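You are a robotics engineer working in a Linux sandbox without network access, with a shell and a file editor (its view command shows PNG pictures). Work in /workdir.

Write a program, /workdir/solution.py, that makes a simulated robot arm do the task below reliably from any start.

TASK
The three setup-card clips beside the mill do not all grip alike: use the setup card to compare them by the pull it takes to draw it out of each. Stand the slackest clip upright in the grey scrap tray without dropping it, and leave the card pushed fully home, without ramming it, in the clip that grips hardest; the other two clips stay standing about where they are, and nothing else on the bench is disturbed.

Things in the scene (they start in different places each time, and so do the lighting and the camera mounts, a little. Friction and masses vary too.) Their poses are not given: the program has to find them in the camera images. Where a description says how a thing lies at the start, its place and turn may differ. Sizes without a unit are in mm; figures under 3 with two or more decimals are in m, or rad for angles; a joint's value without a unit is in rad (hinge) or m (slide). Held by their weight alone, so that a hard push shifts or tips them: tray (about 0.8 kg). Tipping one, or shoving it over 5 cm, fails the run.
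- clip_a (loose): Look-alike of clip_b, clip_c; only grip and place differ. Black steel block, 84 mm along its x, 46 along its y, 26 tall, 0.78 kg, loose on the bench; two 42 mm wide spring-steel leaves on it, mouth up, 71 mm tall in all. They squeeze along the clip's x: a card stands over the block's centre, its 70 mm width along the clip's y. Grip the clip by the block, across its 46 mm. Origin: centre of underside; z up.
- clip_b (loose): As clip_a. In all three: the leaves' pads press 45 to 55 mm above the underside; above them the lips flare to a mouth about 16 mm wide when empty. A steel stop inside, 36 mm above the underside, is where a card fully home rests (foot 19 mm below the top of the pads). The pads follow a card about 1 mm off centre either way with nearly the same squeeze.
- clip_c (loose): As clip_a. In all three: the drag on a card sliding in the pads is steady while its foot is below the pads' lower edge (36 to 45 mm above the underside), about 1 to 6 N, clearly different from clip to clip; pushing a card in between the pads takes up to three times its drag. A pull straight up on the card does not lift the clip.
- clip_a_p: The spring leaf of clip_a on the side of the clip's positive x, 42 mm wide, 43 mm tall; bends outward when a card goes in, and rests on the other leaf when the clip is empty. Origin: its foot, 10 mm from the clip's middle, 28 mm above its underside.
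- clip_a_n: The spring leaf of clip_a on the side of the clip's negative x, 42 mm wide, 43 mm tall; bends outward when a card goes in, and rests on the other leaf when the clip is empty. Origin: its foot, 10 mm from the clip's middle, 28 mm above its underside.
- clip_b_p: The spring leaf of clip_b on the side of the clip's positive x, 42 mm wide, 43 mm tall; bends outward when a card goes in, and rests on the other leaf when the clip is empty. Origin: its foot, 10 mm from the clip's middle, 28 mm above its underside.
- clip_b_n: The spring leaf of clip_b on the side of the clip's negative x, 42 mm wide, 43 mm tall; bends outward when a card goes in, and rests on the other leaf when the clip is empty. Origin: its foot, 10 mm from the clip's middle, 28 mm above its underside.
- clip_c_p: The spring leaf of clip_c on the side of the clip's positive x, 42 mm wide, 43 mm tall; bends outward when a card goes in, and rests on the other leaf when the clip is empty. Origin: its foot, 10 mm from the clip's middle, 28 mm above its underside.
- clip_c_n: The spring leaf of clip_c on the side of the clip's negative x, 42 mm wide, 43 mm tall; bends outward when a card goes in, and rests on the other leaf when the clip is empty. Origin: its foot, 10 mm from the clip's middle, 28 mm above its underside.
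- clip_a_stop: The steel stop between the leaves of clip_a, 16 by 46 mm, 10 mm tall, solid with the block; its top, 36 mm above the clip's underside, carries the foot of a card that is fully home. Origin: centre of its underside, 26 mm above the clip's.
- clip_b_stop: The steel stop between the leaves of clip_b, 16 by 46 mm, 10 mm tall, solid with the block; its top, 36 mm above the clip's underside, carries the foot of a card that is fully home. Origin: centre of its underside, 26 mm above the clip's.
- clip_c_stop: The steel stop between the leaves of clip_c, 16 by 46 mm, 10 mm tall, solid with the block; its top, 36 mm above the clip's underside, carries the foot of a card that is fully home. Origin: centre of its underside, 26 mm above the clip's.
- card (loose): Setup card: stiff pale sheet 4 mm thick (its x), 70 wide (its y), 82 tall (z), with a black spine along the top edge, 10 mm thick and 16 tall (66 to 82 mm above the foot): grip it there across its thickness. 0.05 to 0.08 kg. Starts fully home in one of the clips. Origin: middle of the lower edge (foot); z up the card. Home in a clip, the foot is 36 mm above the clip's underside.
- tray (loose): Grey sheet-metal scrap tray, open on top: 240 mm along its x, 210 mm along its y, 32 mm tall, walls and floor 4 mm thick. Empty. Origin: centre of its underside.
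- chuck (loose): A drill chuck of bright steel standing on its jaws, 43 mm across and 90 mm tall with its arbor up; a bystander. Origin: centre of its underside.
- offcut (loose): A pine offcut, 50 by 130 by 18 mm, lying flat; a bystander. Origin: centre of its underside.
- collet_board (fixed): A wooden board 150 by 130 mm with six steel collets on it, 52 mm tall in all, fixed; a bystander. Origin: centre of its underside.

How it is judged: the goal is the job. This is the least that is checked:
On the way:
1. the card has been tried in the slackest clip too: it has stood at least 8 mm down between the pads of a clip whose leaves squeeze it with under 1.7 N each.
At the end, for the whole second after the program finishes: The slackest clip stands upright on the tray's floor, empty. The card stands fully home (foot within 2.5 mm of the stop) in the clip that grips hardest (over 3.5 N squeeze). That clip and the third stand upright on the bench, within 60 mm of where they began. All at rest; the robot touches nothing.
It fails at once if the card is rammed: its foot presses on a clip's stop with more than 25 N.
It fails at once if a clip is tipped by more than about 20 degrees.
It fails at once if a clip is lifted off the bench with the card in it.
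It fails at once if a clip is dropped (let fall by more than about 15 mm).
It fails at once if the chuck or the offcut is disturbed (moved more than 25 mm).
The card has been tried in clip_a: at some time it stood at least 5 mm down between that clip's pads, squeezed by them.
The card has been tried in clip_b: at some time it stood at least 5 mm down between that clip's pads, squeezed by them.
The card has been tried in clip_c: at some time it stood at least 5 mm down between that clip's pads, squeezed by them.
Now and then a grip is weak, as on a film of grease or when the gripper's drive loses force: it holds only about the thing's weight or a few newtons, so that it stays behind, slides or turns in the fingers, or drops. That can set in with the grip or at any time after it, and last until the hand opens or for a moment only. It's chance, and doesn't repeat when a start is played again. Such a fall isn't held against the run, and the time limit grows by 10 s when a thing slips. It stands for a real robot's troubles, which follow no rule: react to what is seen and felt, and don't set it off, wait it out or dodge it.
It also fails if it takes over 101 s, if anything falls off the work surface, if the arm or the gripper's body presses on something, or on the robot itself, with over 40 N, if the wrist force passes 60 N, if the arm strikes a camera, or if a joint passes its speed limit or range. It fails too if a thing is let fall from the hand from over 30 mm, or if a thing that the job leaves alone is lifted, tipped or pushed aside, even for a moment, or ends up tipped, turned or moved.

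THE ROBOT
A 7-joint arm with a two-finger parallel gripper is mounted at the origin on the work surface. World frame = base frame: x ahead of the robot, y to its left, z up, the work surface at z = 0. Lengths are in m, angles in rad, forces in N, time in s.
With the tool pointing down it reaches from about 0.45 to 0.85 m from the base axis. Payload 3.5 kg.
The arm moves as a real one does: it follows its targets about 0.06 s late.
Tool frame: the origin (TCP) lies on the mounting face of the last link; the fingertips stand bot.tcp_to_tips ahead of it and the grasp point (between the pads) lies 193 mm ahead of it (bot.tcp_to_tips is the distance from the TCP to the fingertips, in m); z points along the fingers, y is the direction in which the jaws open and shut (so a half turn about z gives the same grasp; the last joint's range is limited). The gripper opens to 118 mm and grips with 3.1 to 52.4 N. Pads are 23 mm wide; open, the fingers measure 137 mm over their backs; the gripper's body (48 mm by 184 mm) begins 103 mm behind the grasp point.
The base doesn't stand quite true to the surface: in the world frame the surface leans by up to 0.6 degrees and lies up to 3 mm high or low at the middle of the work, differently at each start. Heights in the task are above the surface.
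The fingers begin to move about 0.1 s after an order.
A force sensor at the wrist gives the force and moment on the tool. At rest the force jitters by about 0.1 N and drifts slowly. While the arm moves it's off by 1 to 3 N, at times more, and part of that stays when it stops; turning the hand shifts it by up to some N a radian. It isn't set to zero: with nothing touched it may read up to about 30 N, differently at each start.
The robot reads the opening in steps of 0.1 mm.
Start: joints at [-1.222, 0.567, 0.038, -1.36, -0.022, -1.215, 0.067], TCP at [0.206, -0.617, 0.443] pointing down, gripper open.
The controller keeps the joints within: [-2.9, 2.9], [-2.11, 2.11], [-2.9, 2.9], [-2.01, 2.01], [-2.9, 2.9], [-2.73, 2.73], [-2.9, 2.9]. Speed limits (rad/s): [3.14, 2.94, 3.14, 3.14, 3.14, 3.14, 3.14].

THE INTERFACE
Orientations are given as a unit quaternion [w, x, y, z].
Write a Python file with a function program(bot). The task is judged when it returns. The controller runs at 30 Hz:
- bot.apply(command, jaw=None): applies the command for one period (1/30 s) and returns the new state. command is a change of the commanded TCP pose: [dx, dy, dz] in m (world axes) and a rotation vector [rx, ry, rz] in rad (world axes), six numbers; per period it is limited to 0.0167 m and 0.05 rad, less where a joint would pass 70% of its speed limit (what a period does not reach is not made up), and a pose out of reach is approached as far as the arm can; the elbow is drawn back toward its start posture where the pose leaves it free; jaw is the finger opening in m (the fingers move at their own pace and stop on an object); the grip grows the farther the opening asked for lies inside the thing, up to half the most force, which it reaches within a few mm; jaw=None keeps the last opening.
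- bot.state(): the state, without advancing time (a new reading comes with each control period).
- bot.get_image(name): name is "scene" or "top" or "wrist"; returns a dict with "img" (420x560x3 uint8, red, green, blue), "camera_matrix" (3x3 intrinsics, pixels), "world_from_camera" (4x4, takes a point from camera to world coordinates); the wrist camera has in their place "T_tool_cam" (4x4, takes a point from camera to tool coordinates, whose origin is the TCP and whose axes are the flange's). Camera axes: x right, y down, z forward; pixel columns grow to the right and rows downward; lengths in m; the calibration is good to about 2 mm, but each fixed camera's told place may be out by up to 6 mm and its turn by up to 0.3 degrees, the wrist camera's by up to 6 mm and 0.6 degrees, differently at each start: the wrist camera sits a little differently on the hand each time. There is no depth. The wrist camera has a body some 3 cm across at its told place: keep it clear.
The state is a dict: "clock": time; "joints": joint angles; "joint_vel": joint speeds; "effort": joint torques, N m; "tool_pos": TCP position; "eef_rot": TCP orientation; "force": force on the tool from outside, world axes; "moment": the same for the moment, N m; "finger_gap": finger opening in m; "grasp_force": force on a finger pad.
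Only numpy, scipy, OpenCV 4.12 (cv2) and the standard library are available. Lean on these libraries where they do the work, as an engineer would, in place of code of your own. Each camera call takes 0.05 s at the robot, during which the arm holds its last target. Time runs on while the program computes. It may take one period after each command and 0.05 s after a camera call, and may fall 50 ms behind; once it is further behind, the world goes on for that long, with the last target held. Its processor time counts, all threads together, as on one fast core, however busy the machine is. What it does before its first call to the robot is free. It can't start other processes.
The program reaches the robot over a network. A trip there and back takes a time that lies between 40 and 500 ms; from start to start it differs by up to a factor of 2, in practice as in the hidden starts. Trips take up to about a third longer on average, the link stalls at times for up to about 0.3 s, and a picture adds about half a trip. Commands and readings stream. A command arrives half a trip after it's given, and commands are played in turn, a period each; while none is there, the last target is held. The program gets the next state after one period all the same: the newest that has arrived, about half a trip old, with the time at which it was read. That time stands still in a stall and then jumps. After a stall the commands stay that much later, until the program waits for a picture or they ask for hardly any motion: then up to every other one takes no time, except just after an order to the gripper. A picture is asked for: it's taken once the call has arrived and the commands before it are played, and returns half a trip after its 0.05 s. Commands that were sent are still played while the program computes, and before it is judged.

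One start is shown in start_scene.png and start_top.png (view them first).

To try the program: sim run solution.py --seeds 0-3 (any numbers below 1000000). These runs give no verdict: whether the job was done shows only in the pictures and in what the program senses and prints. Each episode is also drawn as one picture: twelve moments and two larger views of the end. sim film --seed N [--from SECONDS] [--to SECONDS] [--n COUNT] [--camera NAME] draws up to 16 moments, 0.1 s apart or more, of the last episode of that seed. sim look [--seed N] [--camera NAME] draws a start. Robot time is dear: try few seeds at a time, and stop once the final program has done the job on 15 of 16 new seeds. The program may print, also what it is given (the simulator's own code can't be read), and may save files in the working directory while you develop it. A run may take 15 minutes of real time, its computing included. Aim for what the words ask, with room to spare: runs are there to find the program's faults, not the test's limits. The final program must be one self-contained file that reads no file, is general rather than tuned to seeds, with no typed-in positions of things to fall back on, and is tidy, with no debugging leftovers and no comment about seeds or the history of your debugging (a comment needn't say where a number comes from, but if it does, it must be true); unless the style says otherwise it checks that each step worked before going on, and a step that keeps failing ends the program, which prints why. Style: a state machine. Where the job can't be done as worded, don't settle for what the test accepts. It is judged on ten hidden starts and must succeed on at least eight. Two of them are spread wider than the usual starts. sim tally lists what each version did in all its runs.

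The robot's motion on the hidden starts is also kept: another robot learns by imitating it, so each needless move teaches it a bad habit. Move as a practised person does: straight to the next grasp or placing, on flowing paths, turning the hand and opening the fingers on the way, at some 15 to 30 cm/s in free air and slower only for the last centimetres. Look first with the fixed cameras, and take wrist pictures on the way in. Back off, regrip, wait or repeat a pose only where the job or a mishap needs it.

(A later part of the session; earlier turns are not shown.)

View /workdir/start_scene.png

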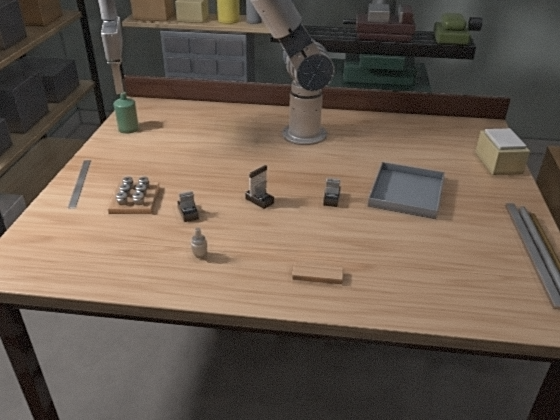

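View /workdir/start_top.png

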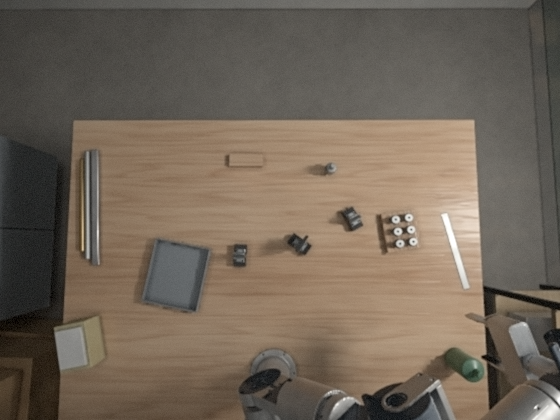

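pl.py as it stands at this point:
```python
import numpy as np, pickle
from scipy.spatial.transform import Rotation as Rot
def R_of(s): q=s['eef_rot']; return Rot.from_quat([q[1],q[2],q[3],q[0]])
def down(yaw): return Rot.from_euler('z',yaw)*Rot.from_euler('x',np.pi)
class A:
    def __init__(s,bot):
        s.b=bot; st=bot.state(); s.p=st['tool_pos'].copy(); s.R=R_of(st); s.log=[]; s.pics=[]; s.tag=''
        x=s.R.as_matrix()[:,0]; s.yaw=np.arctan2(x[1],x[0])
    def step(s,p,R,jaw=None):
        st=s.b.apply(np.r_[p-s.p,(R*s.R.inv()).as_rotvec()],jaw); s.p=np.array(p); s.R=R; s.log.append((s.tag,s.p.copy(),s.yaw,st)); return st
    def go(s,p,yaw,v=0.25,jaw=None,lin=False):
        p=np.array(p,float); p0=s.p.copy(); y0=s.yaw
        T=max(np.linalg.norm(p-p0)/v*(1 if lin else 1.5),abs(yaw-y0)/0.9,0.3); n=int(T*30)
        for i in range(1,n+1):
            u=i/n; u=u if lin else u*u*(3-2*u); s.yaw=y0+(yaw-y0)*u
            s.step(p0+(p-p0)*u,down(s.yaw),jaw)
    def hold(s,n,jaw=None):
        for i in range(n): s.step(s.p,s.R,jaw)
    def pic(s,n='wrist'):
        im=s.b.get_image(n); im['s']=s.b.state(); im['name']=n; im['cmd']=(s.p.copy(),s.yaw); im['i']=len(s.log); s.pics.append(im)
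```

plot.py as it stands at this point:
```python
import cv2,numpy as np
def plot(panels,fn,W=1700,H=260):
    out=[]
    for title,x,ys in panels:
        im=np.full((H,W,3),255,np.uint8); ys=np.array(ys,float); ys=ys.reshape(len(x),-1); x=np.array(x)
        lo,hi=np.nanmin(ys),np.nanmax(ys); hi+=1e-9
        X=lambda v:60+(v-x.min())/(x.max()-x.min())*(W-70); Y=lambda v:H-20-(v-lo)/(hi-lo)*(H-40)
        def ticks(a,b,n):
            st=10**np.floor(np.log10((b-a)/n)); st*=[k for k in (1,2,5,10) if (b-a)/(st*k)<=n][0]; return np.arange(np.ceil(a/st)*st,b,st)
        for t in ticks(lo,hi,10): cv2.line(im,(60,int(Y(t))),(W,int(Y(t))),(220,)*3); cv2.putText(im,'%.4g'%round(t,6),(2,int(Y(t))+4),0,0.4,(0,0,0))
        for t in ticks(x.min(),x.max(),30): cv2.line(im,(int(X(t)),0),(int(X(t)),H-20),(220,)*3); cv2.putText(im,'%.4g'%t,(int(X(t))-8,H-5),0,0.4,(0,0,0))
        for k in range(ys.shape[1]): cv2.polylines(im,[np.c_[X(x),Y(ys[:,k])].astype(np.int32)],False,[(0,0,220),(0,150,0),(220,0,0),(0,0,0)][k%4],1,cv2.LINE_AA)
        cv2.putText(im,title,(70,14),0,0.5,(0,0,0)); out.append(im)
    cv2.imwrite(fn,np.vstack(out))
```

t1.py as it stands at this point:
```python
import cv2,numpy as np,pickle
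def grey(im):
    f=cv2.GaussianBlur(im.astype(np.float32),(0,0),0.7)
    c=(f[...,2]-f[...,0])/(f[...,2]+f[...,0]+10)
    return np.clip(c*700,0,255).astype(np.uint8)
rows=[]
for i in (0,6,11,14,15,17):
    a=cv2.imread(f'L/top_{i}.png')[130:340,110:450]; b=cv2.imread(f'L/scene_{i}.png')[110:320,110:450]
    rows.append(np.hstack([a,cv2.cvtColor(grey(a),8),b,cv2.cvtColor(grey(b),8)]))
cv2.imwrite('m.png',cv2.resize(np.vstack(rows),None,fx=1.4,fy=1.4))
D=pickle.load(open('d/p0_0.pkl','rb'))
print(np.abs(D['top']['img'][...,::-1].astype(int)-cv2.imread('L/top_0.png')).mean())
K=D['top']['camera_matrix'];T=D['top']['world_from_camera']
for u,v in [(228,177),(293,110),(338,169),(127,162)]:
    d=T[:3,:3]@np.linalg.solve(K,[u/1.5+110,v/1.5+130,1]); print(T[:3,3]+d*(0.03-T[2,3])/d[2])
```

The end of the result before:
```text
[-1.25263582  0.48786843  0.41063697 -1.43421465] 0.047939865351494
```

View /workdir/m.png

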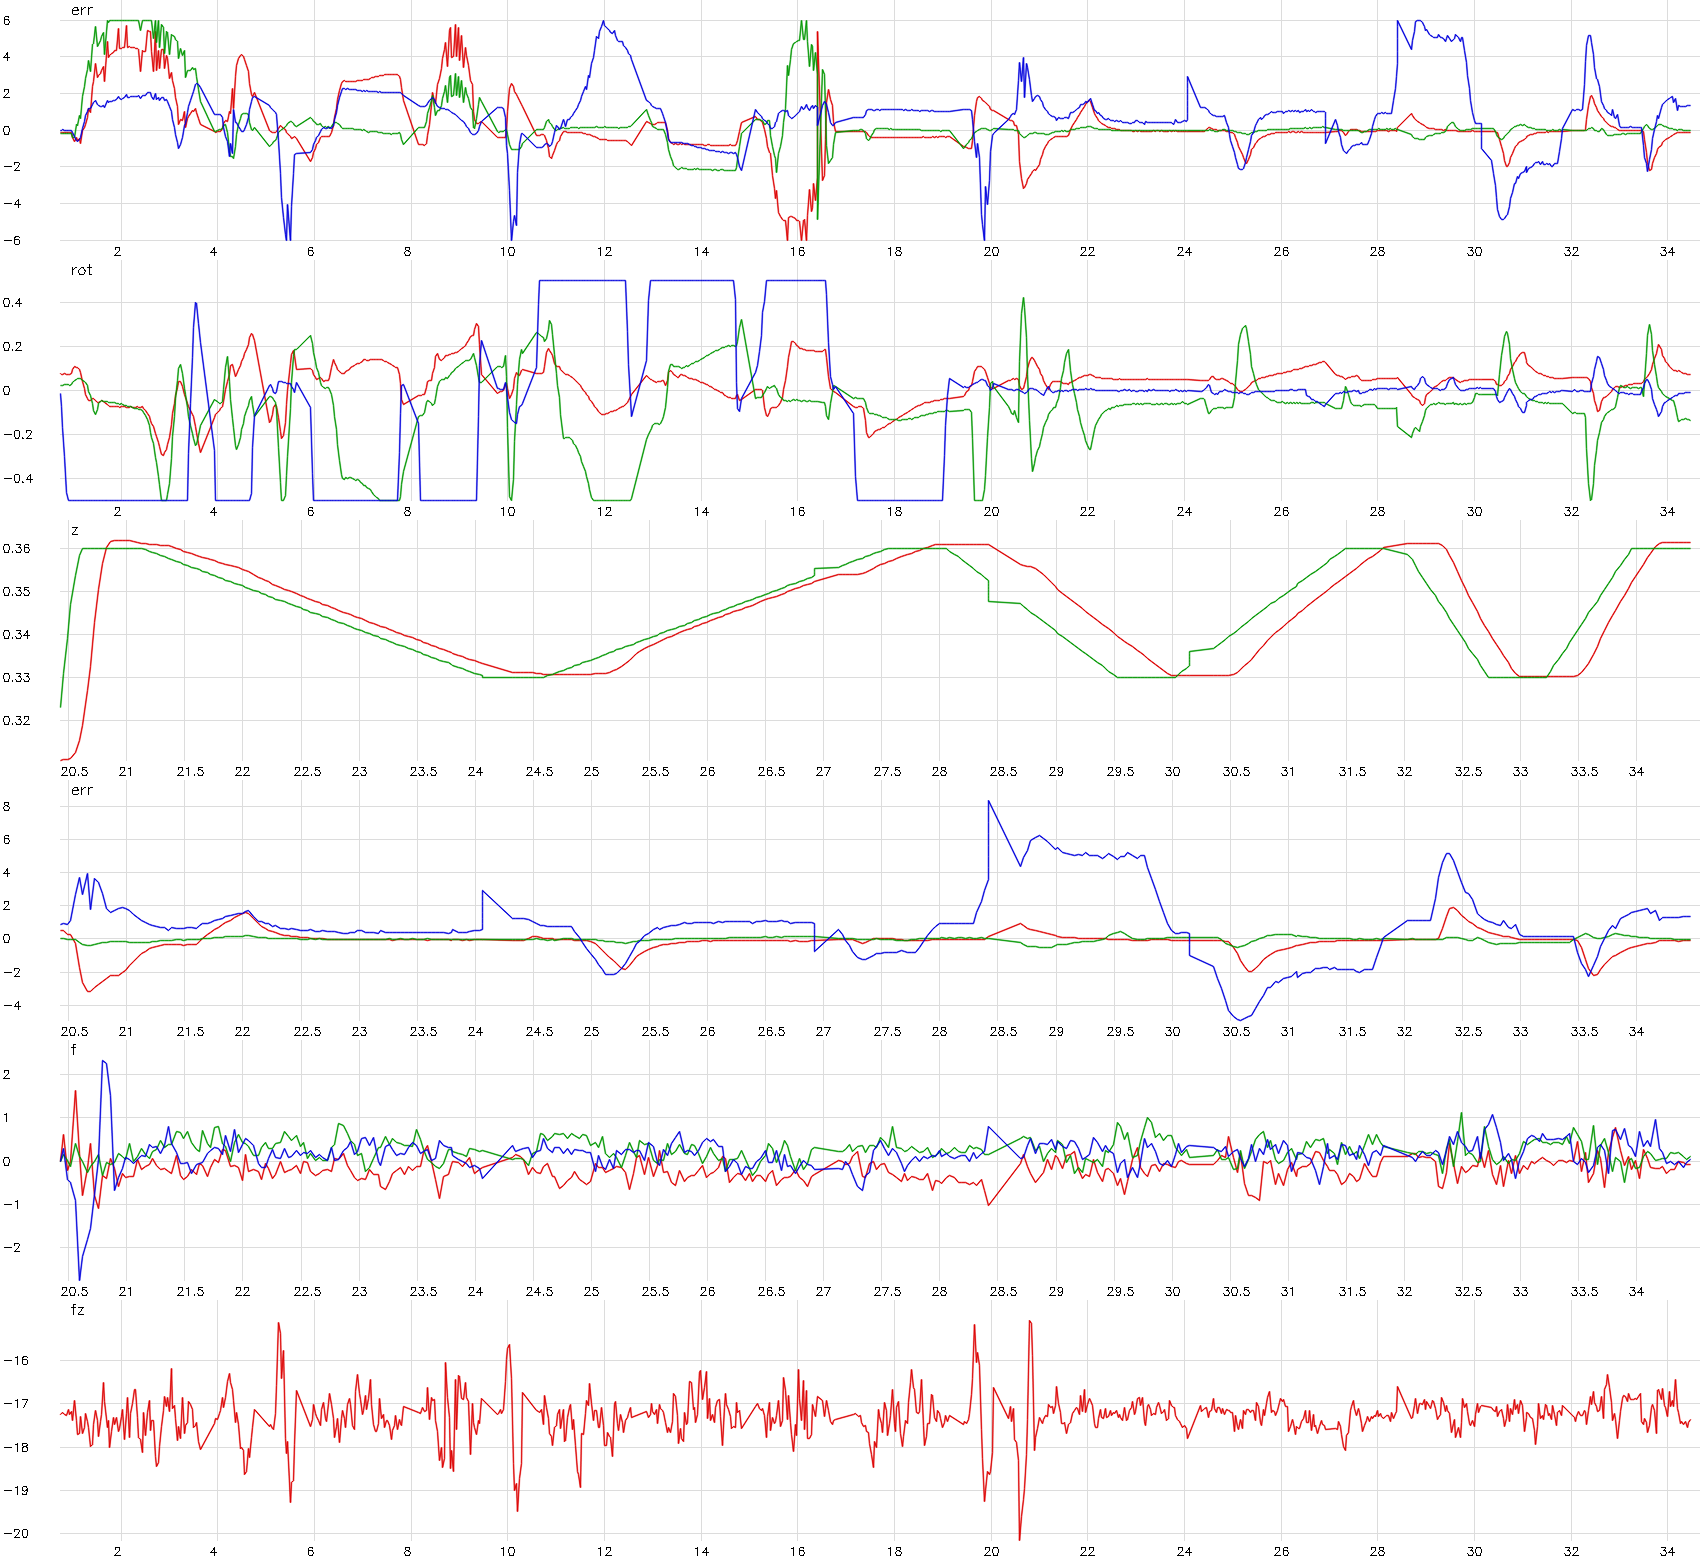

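```bash
cd /workdir; cat > t3.py <<'E'
from pl import *; from plot import *
np.set_printoptions(precision=4,suppress=True,linewidth=150)
log,P=pickle.load(open('d/p1.pkl','rb'))
t=np.array([l[3]['clock'] for l in log]); c=np.array([l[1] for l in log]); p=np.array([l[3]['tool_pos'] for l in log])
J=np.array([l[3]['joints'] for l in log]); Rs=Rot.concatenate([R_of(l[3]) for l in log])
import itertools
best=[]
for sg in itertools.product([1,-1],repeat=5):
    sg=(1,1)+sg; R=Rot.identity(len(J))
    for i,a in enumerate('zyzyzyz'): R=R*Rot.from_euler(a,sg[i]*J[:,i])
    E=R.inv()*Rs; best.append(((E*E[0].inv()).magnitude().max(),sg,E[0].as_rotvec()))
best.sort(key=lambda b:b[0]); print(best[:2]); sg=best[0][1]
R=Rot.identity(len(J)); M=[np.tile([[0],[0],[1.]],(len(J),1,1))]; names=['z0']
for i,a in enumerate('zyzyzyz'):
    R=R*Rot.from_euler(a,sg[i]*J[:,i]); m=R.as_matrix()
    cols={0:[0,1],1:[0,2],2:[0,1],3:[0,2],4:[0,1],5:[0,2],6:[0,1]}[i]
    M.append(m[:,:,cols]); names+=[f'{i+1}'+'xyz'[k] for k in cols]
M=np.concatenate(M,2).reshape(-1,len(names)); x,res,rk,sv=np.linalg.lstsq(M,p.ravel(),rcond=None); print(dict(zip(names,x.round(4).tolist())),np.abs(M@x-p.ravel()).max(),sv)
foot=p+Rs.apply([0,0,.268]); k=t>20.4
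plot([('z',t[k],p[k,2]),('foot',t[k],(foot-c)[k,:2]*1e3),('tcp',t[k],(p-c)[k,:2]*1e3),('j',t[k],(J-J[k][0])[k][:,[1,3,5,2]])],'m.png')
E
python3 t3.py
```

View /workdir/m.png

```text
[(np.float64(9.3605005452829e-16), (1, 1, 1, -1, 1, -1, 1), array([ 0.    , -0.    , -3.1416])), (np.float64(0.5614195121360281), (1, 1, 1, -1, -1, -1, 1), array([-0.0043, -0.0644,  3.1256]))]
{'z0': 0.283, '1x': 0.0, '1y': 0.0827, '2x': -0.0, '2z': 0.5143, '3x': 0.0, '3y': -0.0692, '4x': 0.0, '4z': 0.3945, '5x': 0.0, '5y': -0.0459, '6x': -0.0, '6z': 0.1352, '7x': 0.0, '7y': 0.0} 2.1094237467877974e-15 [72.6537 66.3873 57.8265 19.0057 18.093   6.3103  5.2752  4.1722  3.8669  2.3848  1.8472  1.5511  0.3757  0.1923  0.0732]
```

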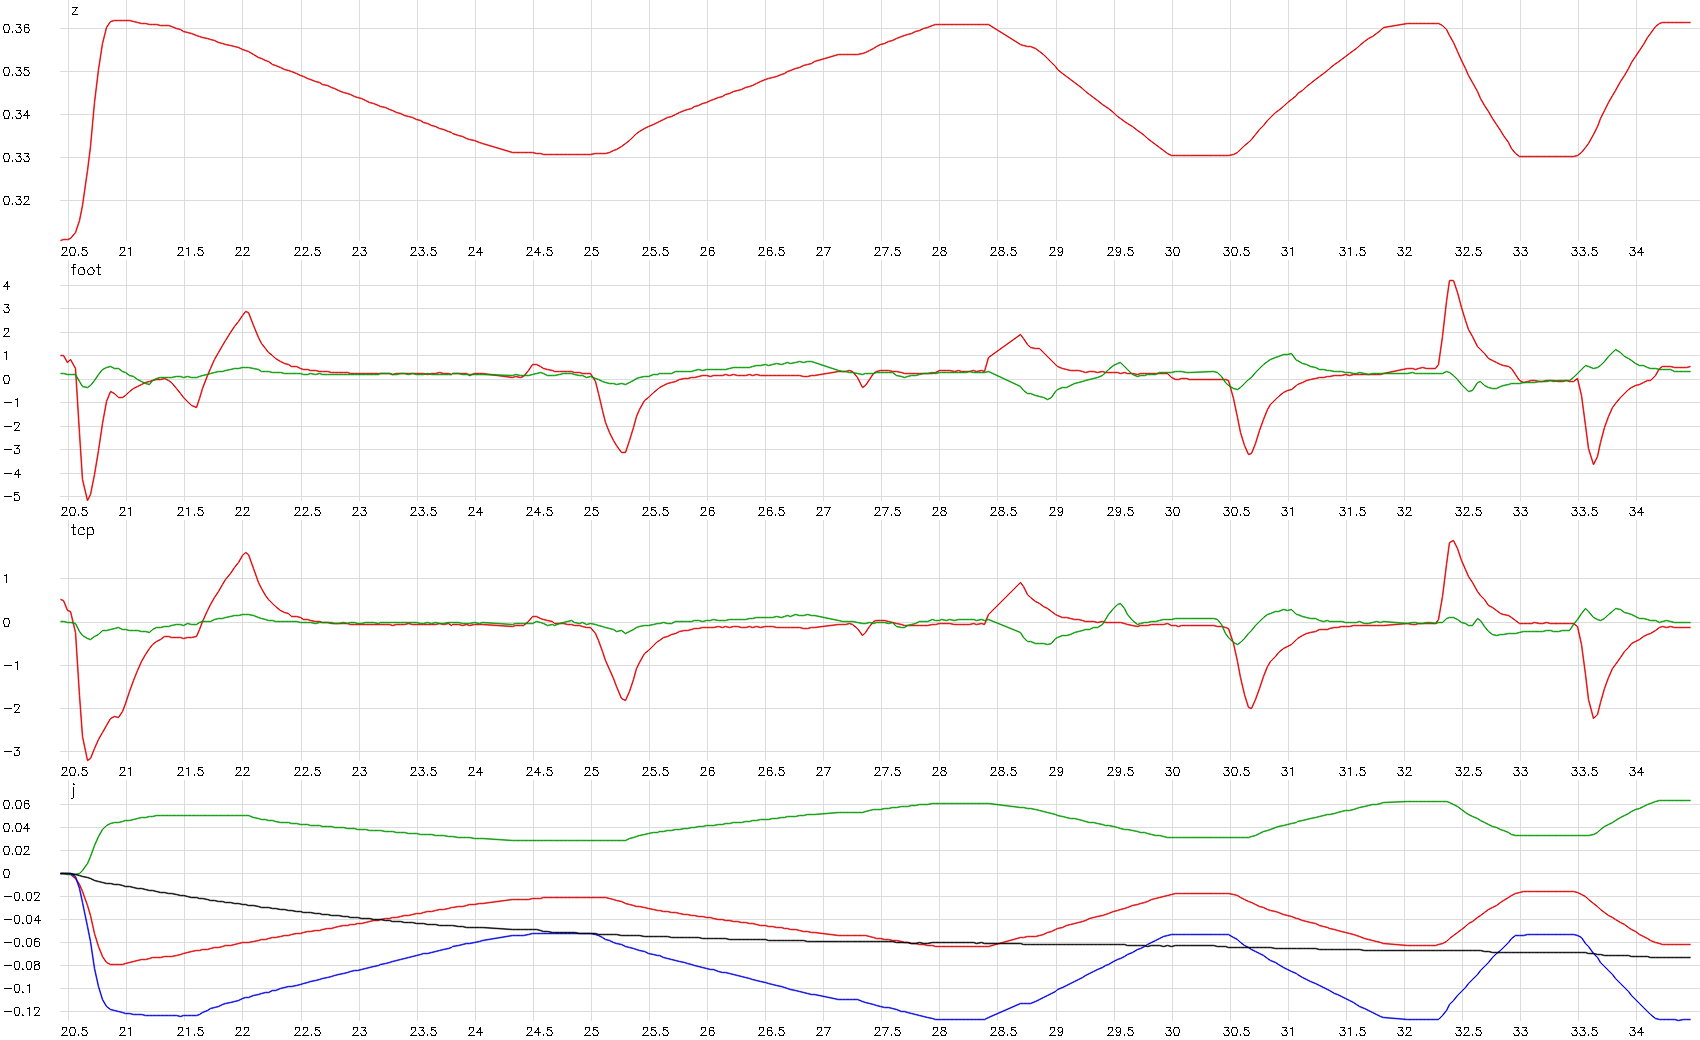

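```bash
cd /workdir; python3 -c "
import cv2,numpy as np,pickle
log,P=pickle.load(open('d/p1.pkl','rb'))
def z(i,x,y): return cv2.resize(P[i]['img'][y:y+150,x:x+180,::-1],None,fx=3.4,fy=3.4,interpolation=cv2.INTER_CUBIC)
g=lambda a:(255*(a/255.)**0.7).astype(np.uint8)
cv2.imwrite('m.png',g(np.vstack([np.hstack([z(13,215,170),z(5,230,160),z(3,200,80)]),np.hstack([z(2,80,245),z(2,380,245),z(7,230,245)]),np.hstack([z(3,40,20),z(3,20,200),z(6,380,0)])])))
"
```

View /workdir/m.png

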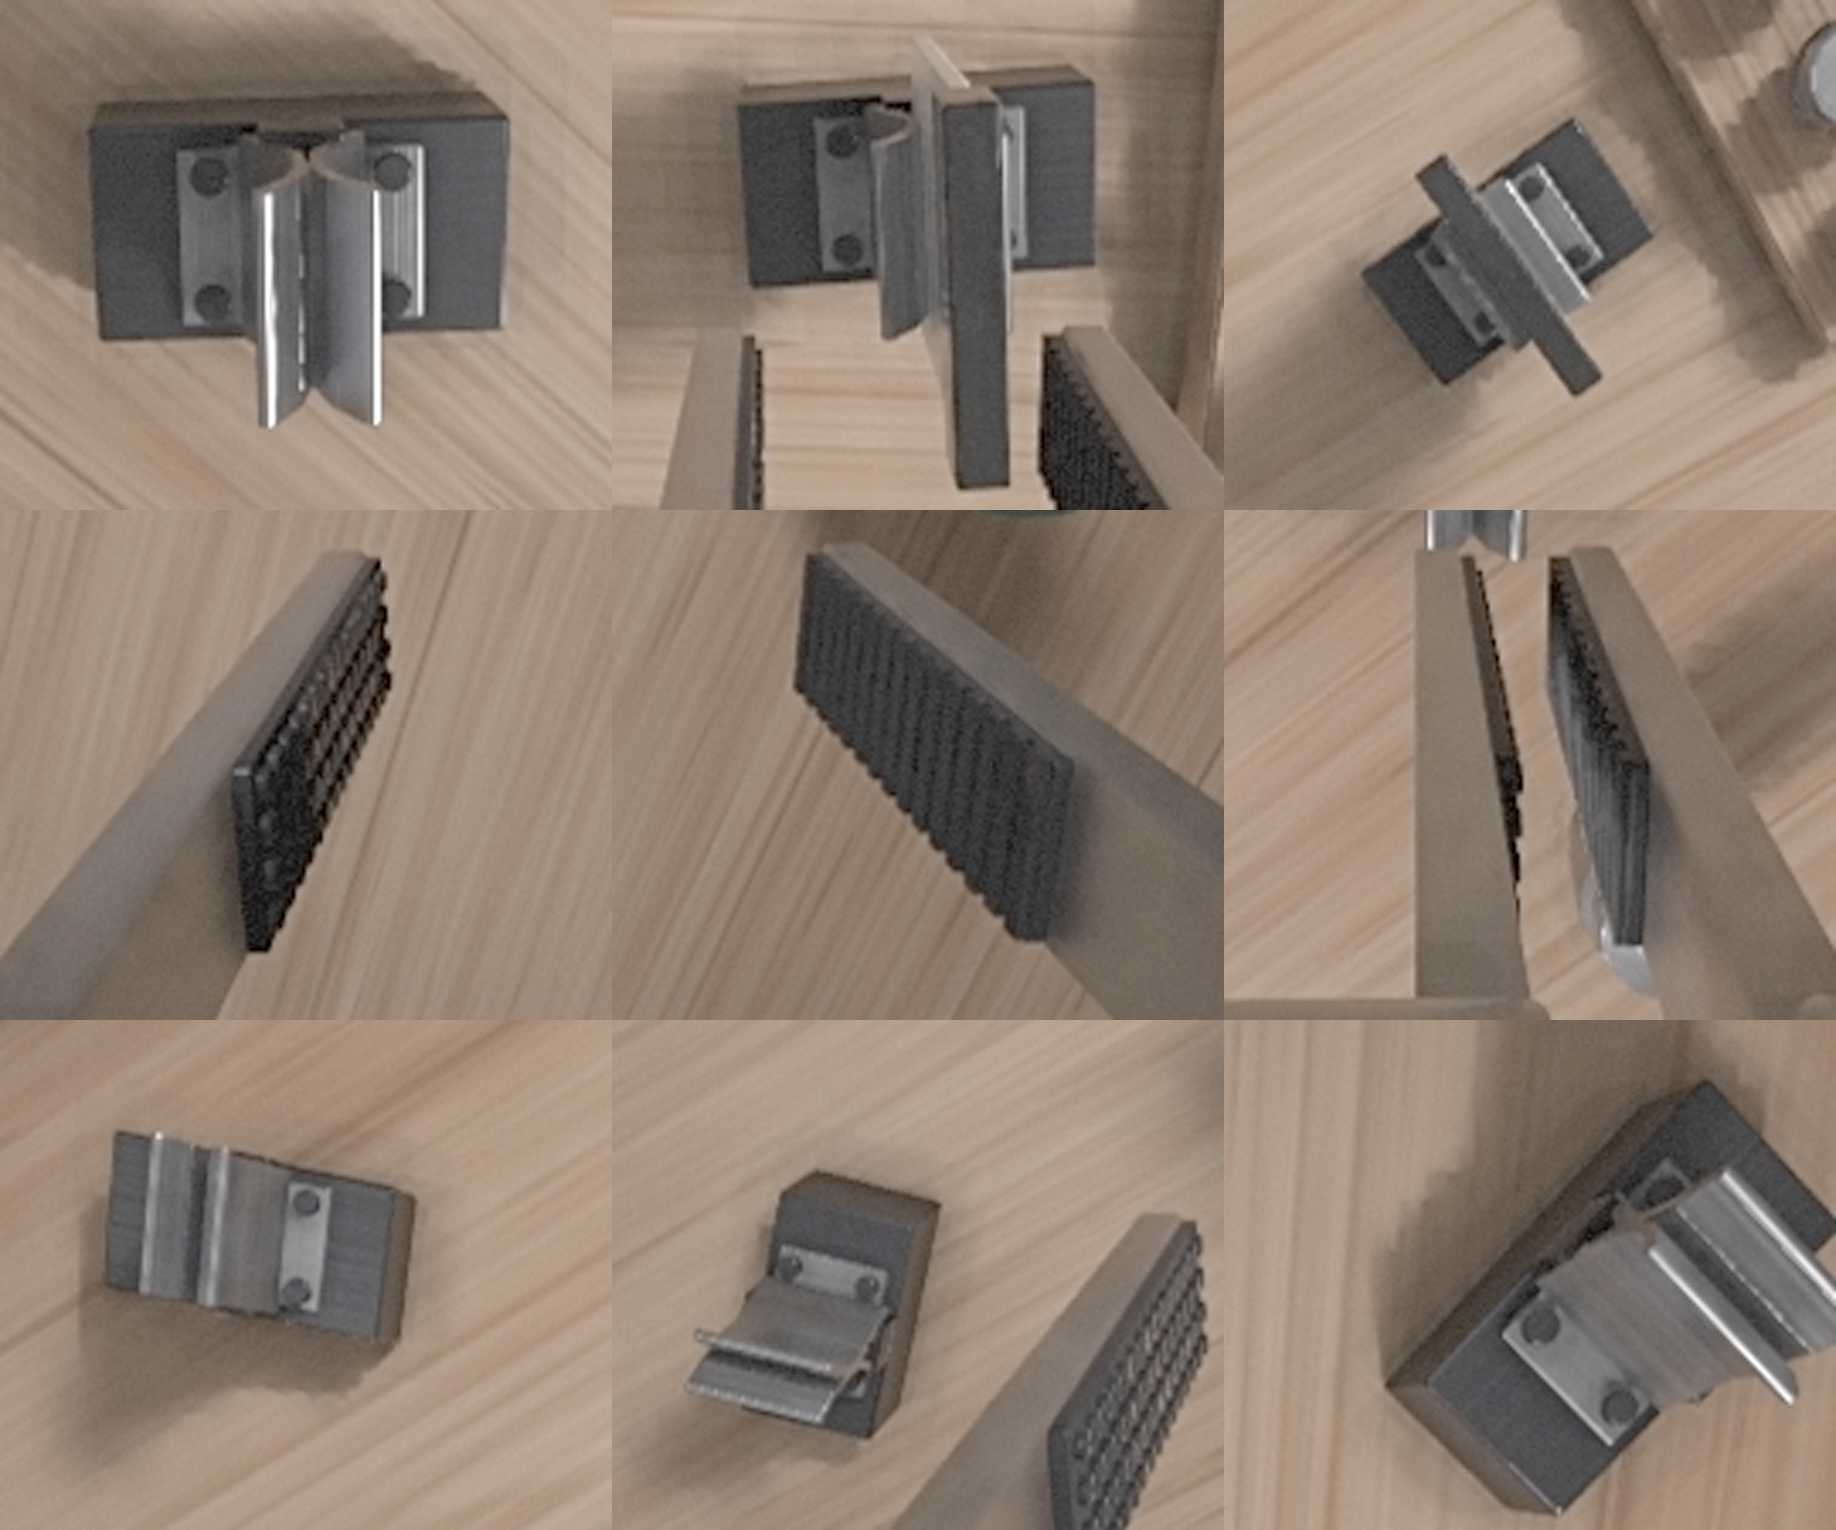

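```bash
cd /workdir; cat > vis.py <<'E'
import cv2
import numpy as np
from scipy.ndimage import map_coordinates, maximum_filter
from scipy.spatial.transform import Rotation as Rot

cv2.setNumThreads(1)

BLOCK = np.array([[-.042, -.023, 0], [.042, .023, .026]])
LEAVES = np.array([[-.013, -.023, .026], [.013, .023, .072]])
SHEET = np.array([[-.002, -.035, 0], [.002, .035, .066]])
SPINE = np.array([[-.005, -.035, .066], [.005, .035, .082]])
TRAY = np.array([[-.120, -.105, 0], [.120, .105, .032]])
STOP_Z = .036
UP = np.array([0., 0., 1.])


def frame(p=(0, 0, 0), rotvec=(0, 0, 0)):
    T = np.eye(4)
    T[:3, :3] = cv2.Rodrigues(np.array(rotvec, float))[0]
    T[:3, 3] = p
    return T


def carry(T, pts):
    return pts @ T[:3, :3].T + T[:3, 3]


def corners(box):
    return np.array([[box[i, 0], box[j, 1], box[k, 2]] for i in (0, 1) for j in (0, 1) for k in (0, 1)])


def project(K, cam_from_obj, pts):
    c = carry(cam_from_obj, pts) @ K.T
    return c[..., :2] / np.maximum(c[..., 2:], 1e-3)


def outline(box, eye, spacing):
    """Points on the edges that bound a box as seen from `eye`, and each edge's direction and number."""
    pts, dirs, ids = [], [], []
    for a in range(3):
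        b, c = (a + 1) % 3, (a + 2) % 3
        for i in (0, 1):
            for j in (0, 1):
                if ((eye[b] > box[i, b]) == i) != ((eye[c] > box[j, c]) == j):
                    n = max(int((box[1, a] - box[0, a]) / spacing), 1)
                    p = np.empty((n, 3))
                    p[:, a] = np.linspace(box[0, a], box[1, a], n + 2)[1:-1]
                    p[:, b], p[:, c] = box[i, b], box[j, c]
                    pts.append(p)
                    dirs.append(np.tile(np.eye(3)[a], (n, 1)))
                    ids.append(np.full(n, 4 * a + 2 * i + j))
    return np.vstack(pts), np.vstack(dirs), np.concatenate(ids)


class View:
    """A picture with its camera."""

    def __init__(self, img, K, world_from_cam):
        self.img, self.K, self.T = img, K, world_from_cam
        self.luma = cv2.GaussianBlur(cv2.cvtColor(img, cv2.COLOR_RGB2GRAY).astype(np.float32), (0, 0), .6)
        self.log = np.log(self.luma + 15)

    def pixels(self, pose, pts):
        return project(self.K, np.linalg.solve(self.T, pose), pts)

    def on_plane(self, uv, z):
        rays = np.c_[uv, np.ones(len(uv))] @ np.linalg.inv(self.K).T @ self.T[:3, :3].T
        return self.T[:3, 3] + rays * ((z - self.T[2, 3]) / rays[:, 2:])

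    def cover(self, bodies, grow):
        """Mask of the pixels that the (pose, box) bodies take up."""
        mask = np.zeros(self.luma.shape, np.uint8)
        for pose, box in bodies:
            hull = cv2.convexHull(np.clip(self.pixels(pose, corners(box)), -4000, 4000).round().astype(np.int32))
            cv2.fillConvexPoly(mask, hull, 1)
            if grow:
                cv2.polylines(mask, [hull], True, 1, 2 * grow)
        return mask

    def edges(self, pose, box, spacing, hidden=None):
        """Visible outline of a box: its points, their pixels, outward normals and edge numbers."""
        pts, dirs, ids = outline(box, np.linalg.solve(pose, self.T)[:3, 3], spacing)
        uv = self.pixels(pose, pts)
        along = self.pixels(pose, pts + 1e-3 * dirs) - uv
        normal = along[:, ::-1] * [1, -1] / (np.linalg.norm(along, axis=1, keepdims=True) + 1e-9)
        normal *= np.sign(np.sum(normal * (uv - self.pixels(pose, box.mean(0))), axis=1))[:, None]
        h, w = self.luma.shape
        ok = (uv > 6).all(1) & (uv < [w - 7, h - 7]).all(1)
        if hidden is not None:
            ok[ok] = hidden[tuple(uv[ok].round().astype(int).T[::-1])] == 0
        return pts[ok], uv[ok], normal[ok], ids[ok]

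    def sample(self, image, uv):
        uv = uv.astype(np.float32)
        flat = uv.reshape(-1, uv.shape[-2], 2)
        return cv2.remap(image, flat, None, cv2.INTER_LINEAR, borderMode=cv2.BORDER_REPLICATE).reshape(uv.shape[:-1])

    def contrast(self, uv, normal, reach, step, across):
        """Best picture shift for a dark body's outline, and how well it fits there (0 to 1)."""
        g = np.arange(-reach, reach + step / 2, step)
        shifts = np.stack(np.meshgrid(g, g), -1).reshape(-1, 1, 2)
        rise = self.sample(self.log, uv + across * normal + shifts) - self.sample(self.log, uv - across * normal + shifts)
        score = np.tanh(rise / .5).mean(1)
        return shifts[score.argmax(), 0], score.max()

    def search(self, pose, box, turns, reach, step, across, spacing, hidden=None):
        """Slide and turn a dark box on the bench to where its outline fits best."""
        best = (-1., pose)
        for turn in turns:
            trial = pose @ frame(rotvec=UP * turn)
            pts, uv, normal, _ = self.edges(trial, box, spacing, hidden)
            if len(uv) < 8:
                continue
            shift, score = self.contrast(uv, normal, reach, step, across)
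            if score > best[0]:
                middle = carry(trial, pts.mean(0))
                trial[:3, 3] += self.on_plane([self.pixels(trial, pts.mean(0)) + shift], middle[2])[0] - middle
                best = (score, trial)
        return best


def yaw_of(pose):
    return np.arctan2(pose[1, 0], pose[0, 0])


CELL = .004
GRID_X, GRID_Y = np.arange(.24, .96, CELL), np.arange(-.72, .72, CELL)


def plan_view(view, z):
    """The picture laid out on a level plane within the arm's reach: rows along x, columns along y."""
    x, y = np.meshgrid(GRID_X, GRID_Y, indexing="ij")
    uv = view.pixels(np.eye(4), np.stack([x, y, np.full_like(x, z)], -1))
    return cv2.remap(view.img, uv.astype(np.float32), None, cv2.INTER_LINEAR, borderMode=cv2.BORDER_REPLICATE)


def greyness(img):
    """0 on bare wood, about 1 on what has no colour."""
    f = cv2.GaussianBlur(img.astype(np.float32), (0, 0), .8)
    warmth = (f[..., 0] - f[..., 2]) / (f[..., 0] + f[..., 2] + 10)
    return 1 - warmth / np.median(warmth)


def find_tray(top):
    """Pose of the grey rectangle of the tray's size."""
    grey = (greyness(plan_view(top, TRAY[1, 2])) > .75).astype(np.uint8)
    grey = cv2.morphologyEx(grey, cv2.MORPH_OPEN, np.ones((15, 15), np.uint8))
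    best = (.07, None)
    for contour in cv2.findContours(grey, cv2.RETR_EXTERNAL, cv2.CHAIN_APPROX_NONE)[0]:
        quad = cv2.boxPoints(cv2.minAreaRect(contour))[:, ::-1] * CELL + [GRID_X[0], GRID_Y[0]]
        short, long = sorted((quad[1] - quad[0], quad[2] - quad[1]), key=np.linalg.norm)
        misfit = np.abs([np.linalg.norm(long), np.linalg.norm(short)] - 2 * TRAY[1, :2]).sum()
        if misfit < best[0]:
            best = (misfit, frame([*quad.mean(0), 0], UP * np.arctan2(long[1], long[0])))
    return best[1]


def find_clips(top, scene, tray):
    """Poses of the three clips, each with the evidence that the card stands in it."""
    plan = plan_view(top, .035)
    red = plan[..., 0]
    dark = np.clip(1 - red / (cv2.medianBlur(red, 51) + 1.), 0, .6).astype(np.float32)
    dark *= np.clip(.6 + greyness(plan), .5, 1)
    blob = cv2.GaussianBlur(dark, (0, 0), 4) - .7 * cv2.GaussianBlur(dark, (0, 0), 12)
    peaks = np.argwhere((blob == maximum_filter(blob, 17)) & (blob > .06))
    found = []
    for i, j in sorted(peaks, key=lambda ij: -blob[tuple(ij)]):
        pose = frame([GRID_X[i], GRID_Y[j], 0])
        if (np.abs(np.linalg.solve(tray, pose)[:2, 3]) < TRAY[1, :2] + .01).all() or len(found) == 7:
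            continue
        _, pose = top.search(pose, BLOCK, np.radians(np.arange(0, 180, 12)), 4, 1, 1.3, .006)
        above, pose = top.search(pose, BLOCK, np.radians(np.arange(-9, 10, 3)), 1, .5, 1.3, .004)
        aside, seen = scene.search(pose, BLOCK, [0], 7, 1, 1.3, .004, scene.cover([(pose, LEAVES)], 1))
        found.append((above + .5 * aside + blob[i, j], pose, seen))
    clips = []
    for score, pose, seen in sorted(found, key=lambda f: -f[0]):
        if all(np.linalg.norm(pose[:2, 3] - c[1][:2, 3]) > .05 for c in clips):
            card = sum(view.search(p @ frame(UP * STOP_Z), SPINE, [-.08, 0, .08], 2, .5, 1.5, .004)[0]
                       for view, p in ((scene, seen), (top, pose)))
            clips.append((score, pose, card))
    return clips
E
cat > t4.py <<'E'
from vis import *; import pickle,time
D=pickle.load(open('d/p0_0.pkl','rb'))
ims=[]
for s in range(24):
    V=[View(cv2.imread(f'L/{n}_{s}.png')[...,::-1].copy(),D[n]['camera_matrix'],D[n]['world_from_camera']) for n in ('top','scene')]
    t=time.process_time(); tray=find_tray(V[0]); C=find_clips(*V,tray); t=time.process_time()-t
    print(s,'%.2f'%t,tray[:2,3].round(2),[(round(float(c[0]),2),round(float(c[2]),2),round(float(np.hypot(*c[1][:2,3])),3)) for c in C[:5]])
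    im=cv2.resize(V[0].img[...,::-1],None,fx=2,fy=2,interpolation=cv2.INTER_CUBIC)
    for p,b in [(c[1],BLOCK) for c in C[:3]]+[(tray,TRAY)]:
        cv2.polylines(im,[(V[0].pixels(p,corners(b)[[1,3,7,5]])*2+.5).round().astype(np.int32)],True,(0,255,0))
    ims.append(im[300:620,260:800])
cv2.imwrite('m.png',np.vstack([np.hstack(ims[4*k:4*k+4]) for k in range(6)]))
E
python3 t4.py
```

View /workdir/m.png

```text
0 0.10 [0.53 0.28] [(1.35, 0.34, 0.488), (1.34, 1.4, 0.564), (1.32, 0.4, 0.671), (0.64, 0.16, 0.607), (0.49, 0.33, 0.649)]
1 0.09 [0.56 0.4 ] [(1.45, 0.33, 0.581), (1.32, 0.32, 0.584), (1.21, 1.02, 0.651), (0.57, 0.17, 0.788), (0.47, 0.41, 1.042)]
2 0.09 [0.52 0.41] [(1.46, 0.17, 0.488), (1.46, 0.28, 0.567), (1.33, 1.5, 0.518), (0.83, 0.26, 0.643), (0.55, 0.13, 0.779)]
3 0.10 [0.62 0.27] [(1.19, 0.96, 0.469), (1.07, 0.54, 0.531), (0.94, 0.2, 0.5), (0.54, 0.13, 0.879), (0.49, 0.13, 0.794)]
4 0.10 [0.43 0.38] [(1.38, 0.21, 0.59), (1.36, 0.43, 0.451), (1.3, 1.3, 0.517), (0.58, 0.39, 0.653), (0.53, 0.13, 0.818)]
5 0.10 [0.44 0.28] [(1.58, 0.16, 0.626), (1.55, 1.38, 0.532), (1.4, 0.33, 0.557), (0.6, 0.18, 0.606), (0.52, 0.19, 0.665)]
6 0.09 [0.42 0.26] [(1.22, 0.15, 0.508), (1.2, 0.3, 0.607), (1.19, 1.3, 0.53), (0.61, 0.12, 0.758), (0.51, 0.13, 0.802)]
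7 0.09 [0.59 0.2 ] [(1.33, 1.31, 0.554), (1.19, 0.3, 0.496), (1.08, 0.3, 0.658), (0.68, 0.33, 0.716), (0.61, 0.17, 0.721)]
8 0.09 [0.44 0.29] [(1.4, 0.36, 0.509), (1.4, 1.44, 0.467), (1.33, 0.29, 0.581), (0.67, 0.23, 0.709), (0.57, 0.19, 0.799)]
9 0.09 [0.36 0.24] [(1.42, 1.21, 0.594), (1.37, 0.28, 0.609), (1.3, 0.23, 0.478), (0.51, 0.15, 0.656), (0.45, 0.34, 1.032)]
10 0.10 [0.46 0.25] [(1.09, 1.06, 0.703), (0.96, 0.36, 0.679), (0.9, 0.32, 0.571), (0.52, 0.13, 0.852), (0.48, 0.14, 0.837)]
11 0.10 [0.61 0.29] [(1.46, 1.55, 0.46), (1.39, 0.25, 0.676), (1.21, 0.3, 0.586), (0.48, 0.12, 1.019), (0.48, 0.1, 0.757)]
12 0.09 [0.49 0.41] [(1.24, 0.23, 0.592), (1.01, 0.97, 0.578), (0.99, 0.22, 0.532), (0.63, 0.25, 0.738), (0.59, 0.27, 0.703)]
13 0.09 [0.48 0.41] [(1.22, 1.31, 0.721), (1.22, 0.25, 0.671), (1.17, 0.33, 0.535), (0.59, 0.22, 0.714), (0.42, 0.3, 1.051)]
14 0.10 [0.55 0.36] [(1.31, 1.29, 0.716), (1.1, 0.35, 0.508), (0.99, 0.43, 0.494), (0.66, 0.38, 0.745), (0.54, -0.94, 1.09)]
15 0.10 [0.4  0.33] [(1.2, 1.38, 0.548), (1.11, 0.18, 0.443), (1.06, 0.23, 0.579), (0.46, 0.43, 0.732), (0.42, 0.16, 1.052)]
16 0.10 [0.43 0.18] [(1.17, 0.63, 0.679), (1.11, 0.26, 0.499), (1.01, 0.36, 0.488), (0.76, 0.26, 0.77), (0.46, 0.13, 0.999)]
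17 0.09 [0.53 0.19] [(1.34, 1.34, 0.535), (1.33, 0.4, 0.597), (1.15, 0.26, 0.446), (0.62, 0.23, 0.755), (0.62, 0.17, 0.766)]
18 0.09 [0.48 0.19] [(1.09, 0.16, 0.614), (0.99, 1.29, 0.524), (0.85, 0.21, 0.658), (0.44, 0.22, 0.754), (0.43, 0.07, 1.051)]
19 0.09 [0.51 0.35] [(1.42, 1.43, 0.589), (1.25, 0.25, 0.547), (1.22, 0.25, 0.493), (0.69, 0.14, 0.66), (0.62, 0.16, 0.812)]
20 0.08 [0.4  0.39] [(1.25, 1.41, 0.596), (0.86, 0.49, 0.67), (0.76, 0.47, 0.56), (0.56, 0.3, 0.549), (0.55, 0.15, 0.796)]
21 0.08 [0.49 0.46] [(1.24, 1.36, 0.573), (1.13, 0.32, 0.528), (1.12, 0.31, 0.619), (0.72, 0.1, 0.599), (0.61, 0.14, 0.826)]
22 0.08 [0.48 0.33] [(1.07, 0.71, 0.593), (1.04, 0.32, 0.693), (0.99, 0.22, 0.487), (0.72, 0.33, 0.741), (0.61, 0.12, 0.735)]
23 0.09 [0.6  0.37] [(1.35, 0.31, 0.706), (1.18, 1.27, 0.571), (1.17, 0.39, 0.46), (0.62, 0.35, 0.684), (0.56, 0.11, 0.767)]
```

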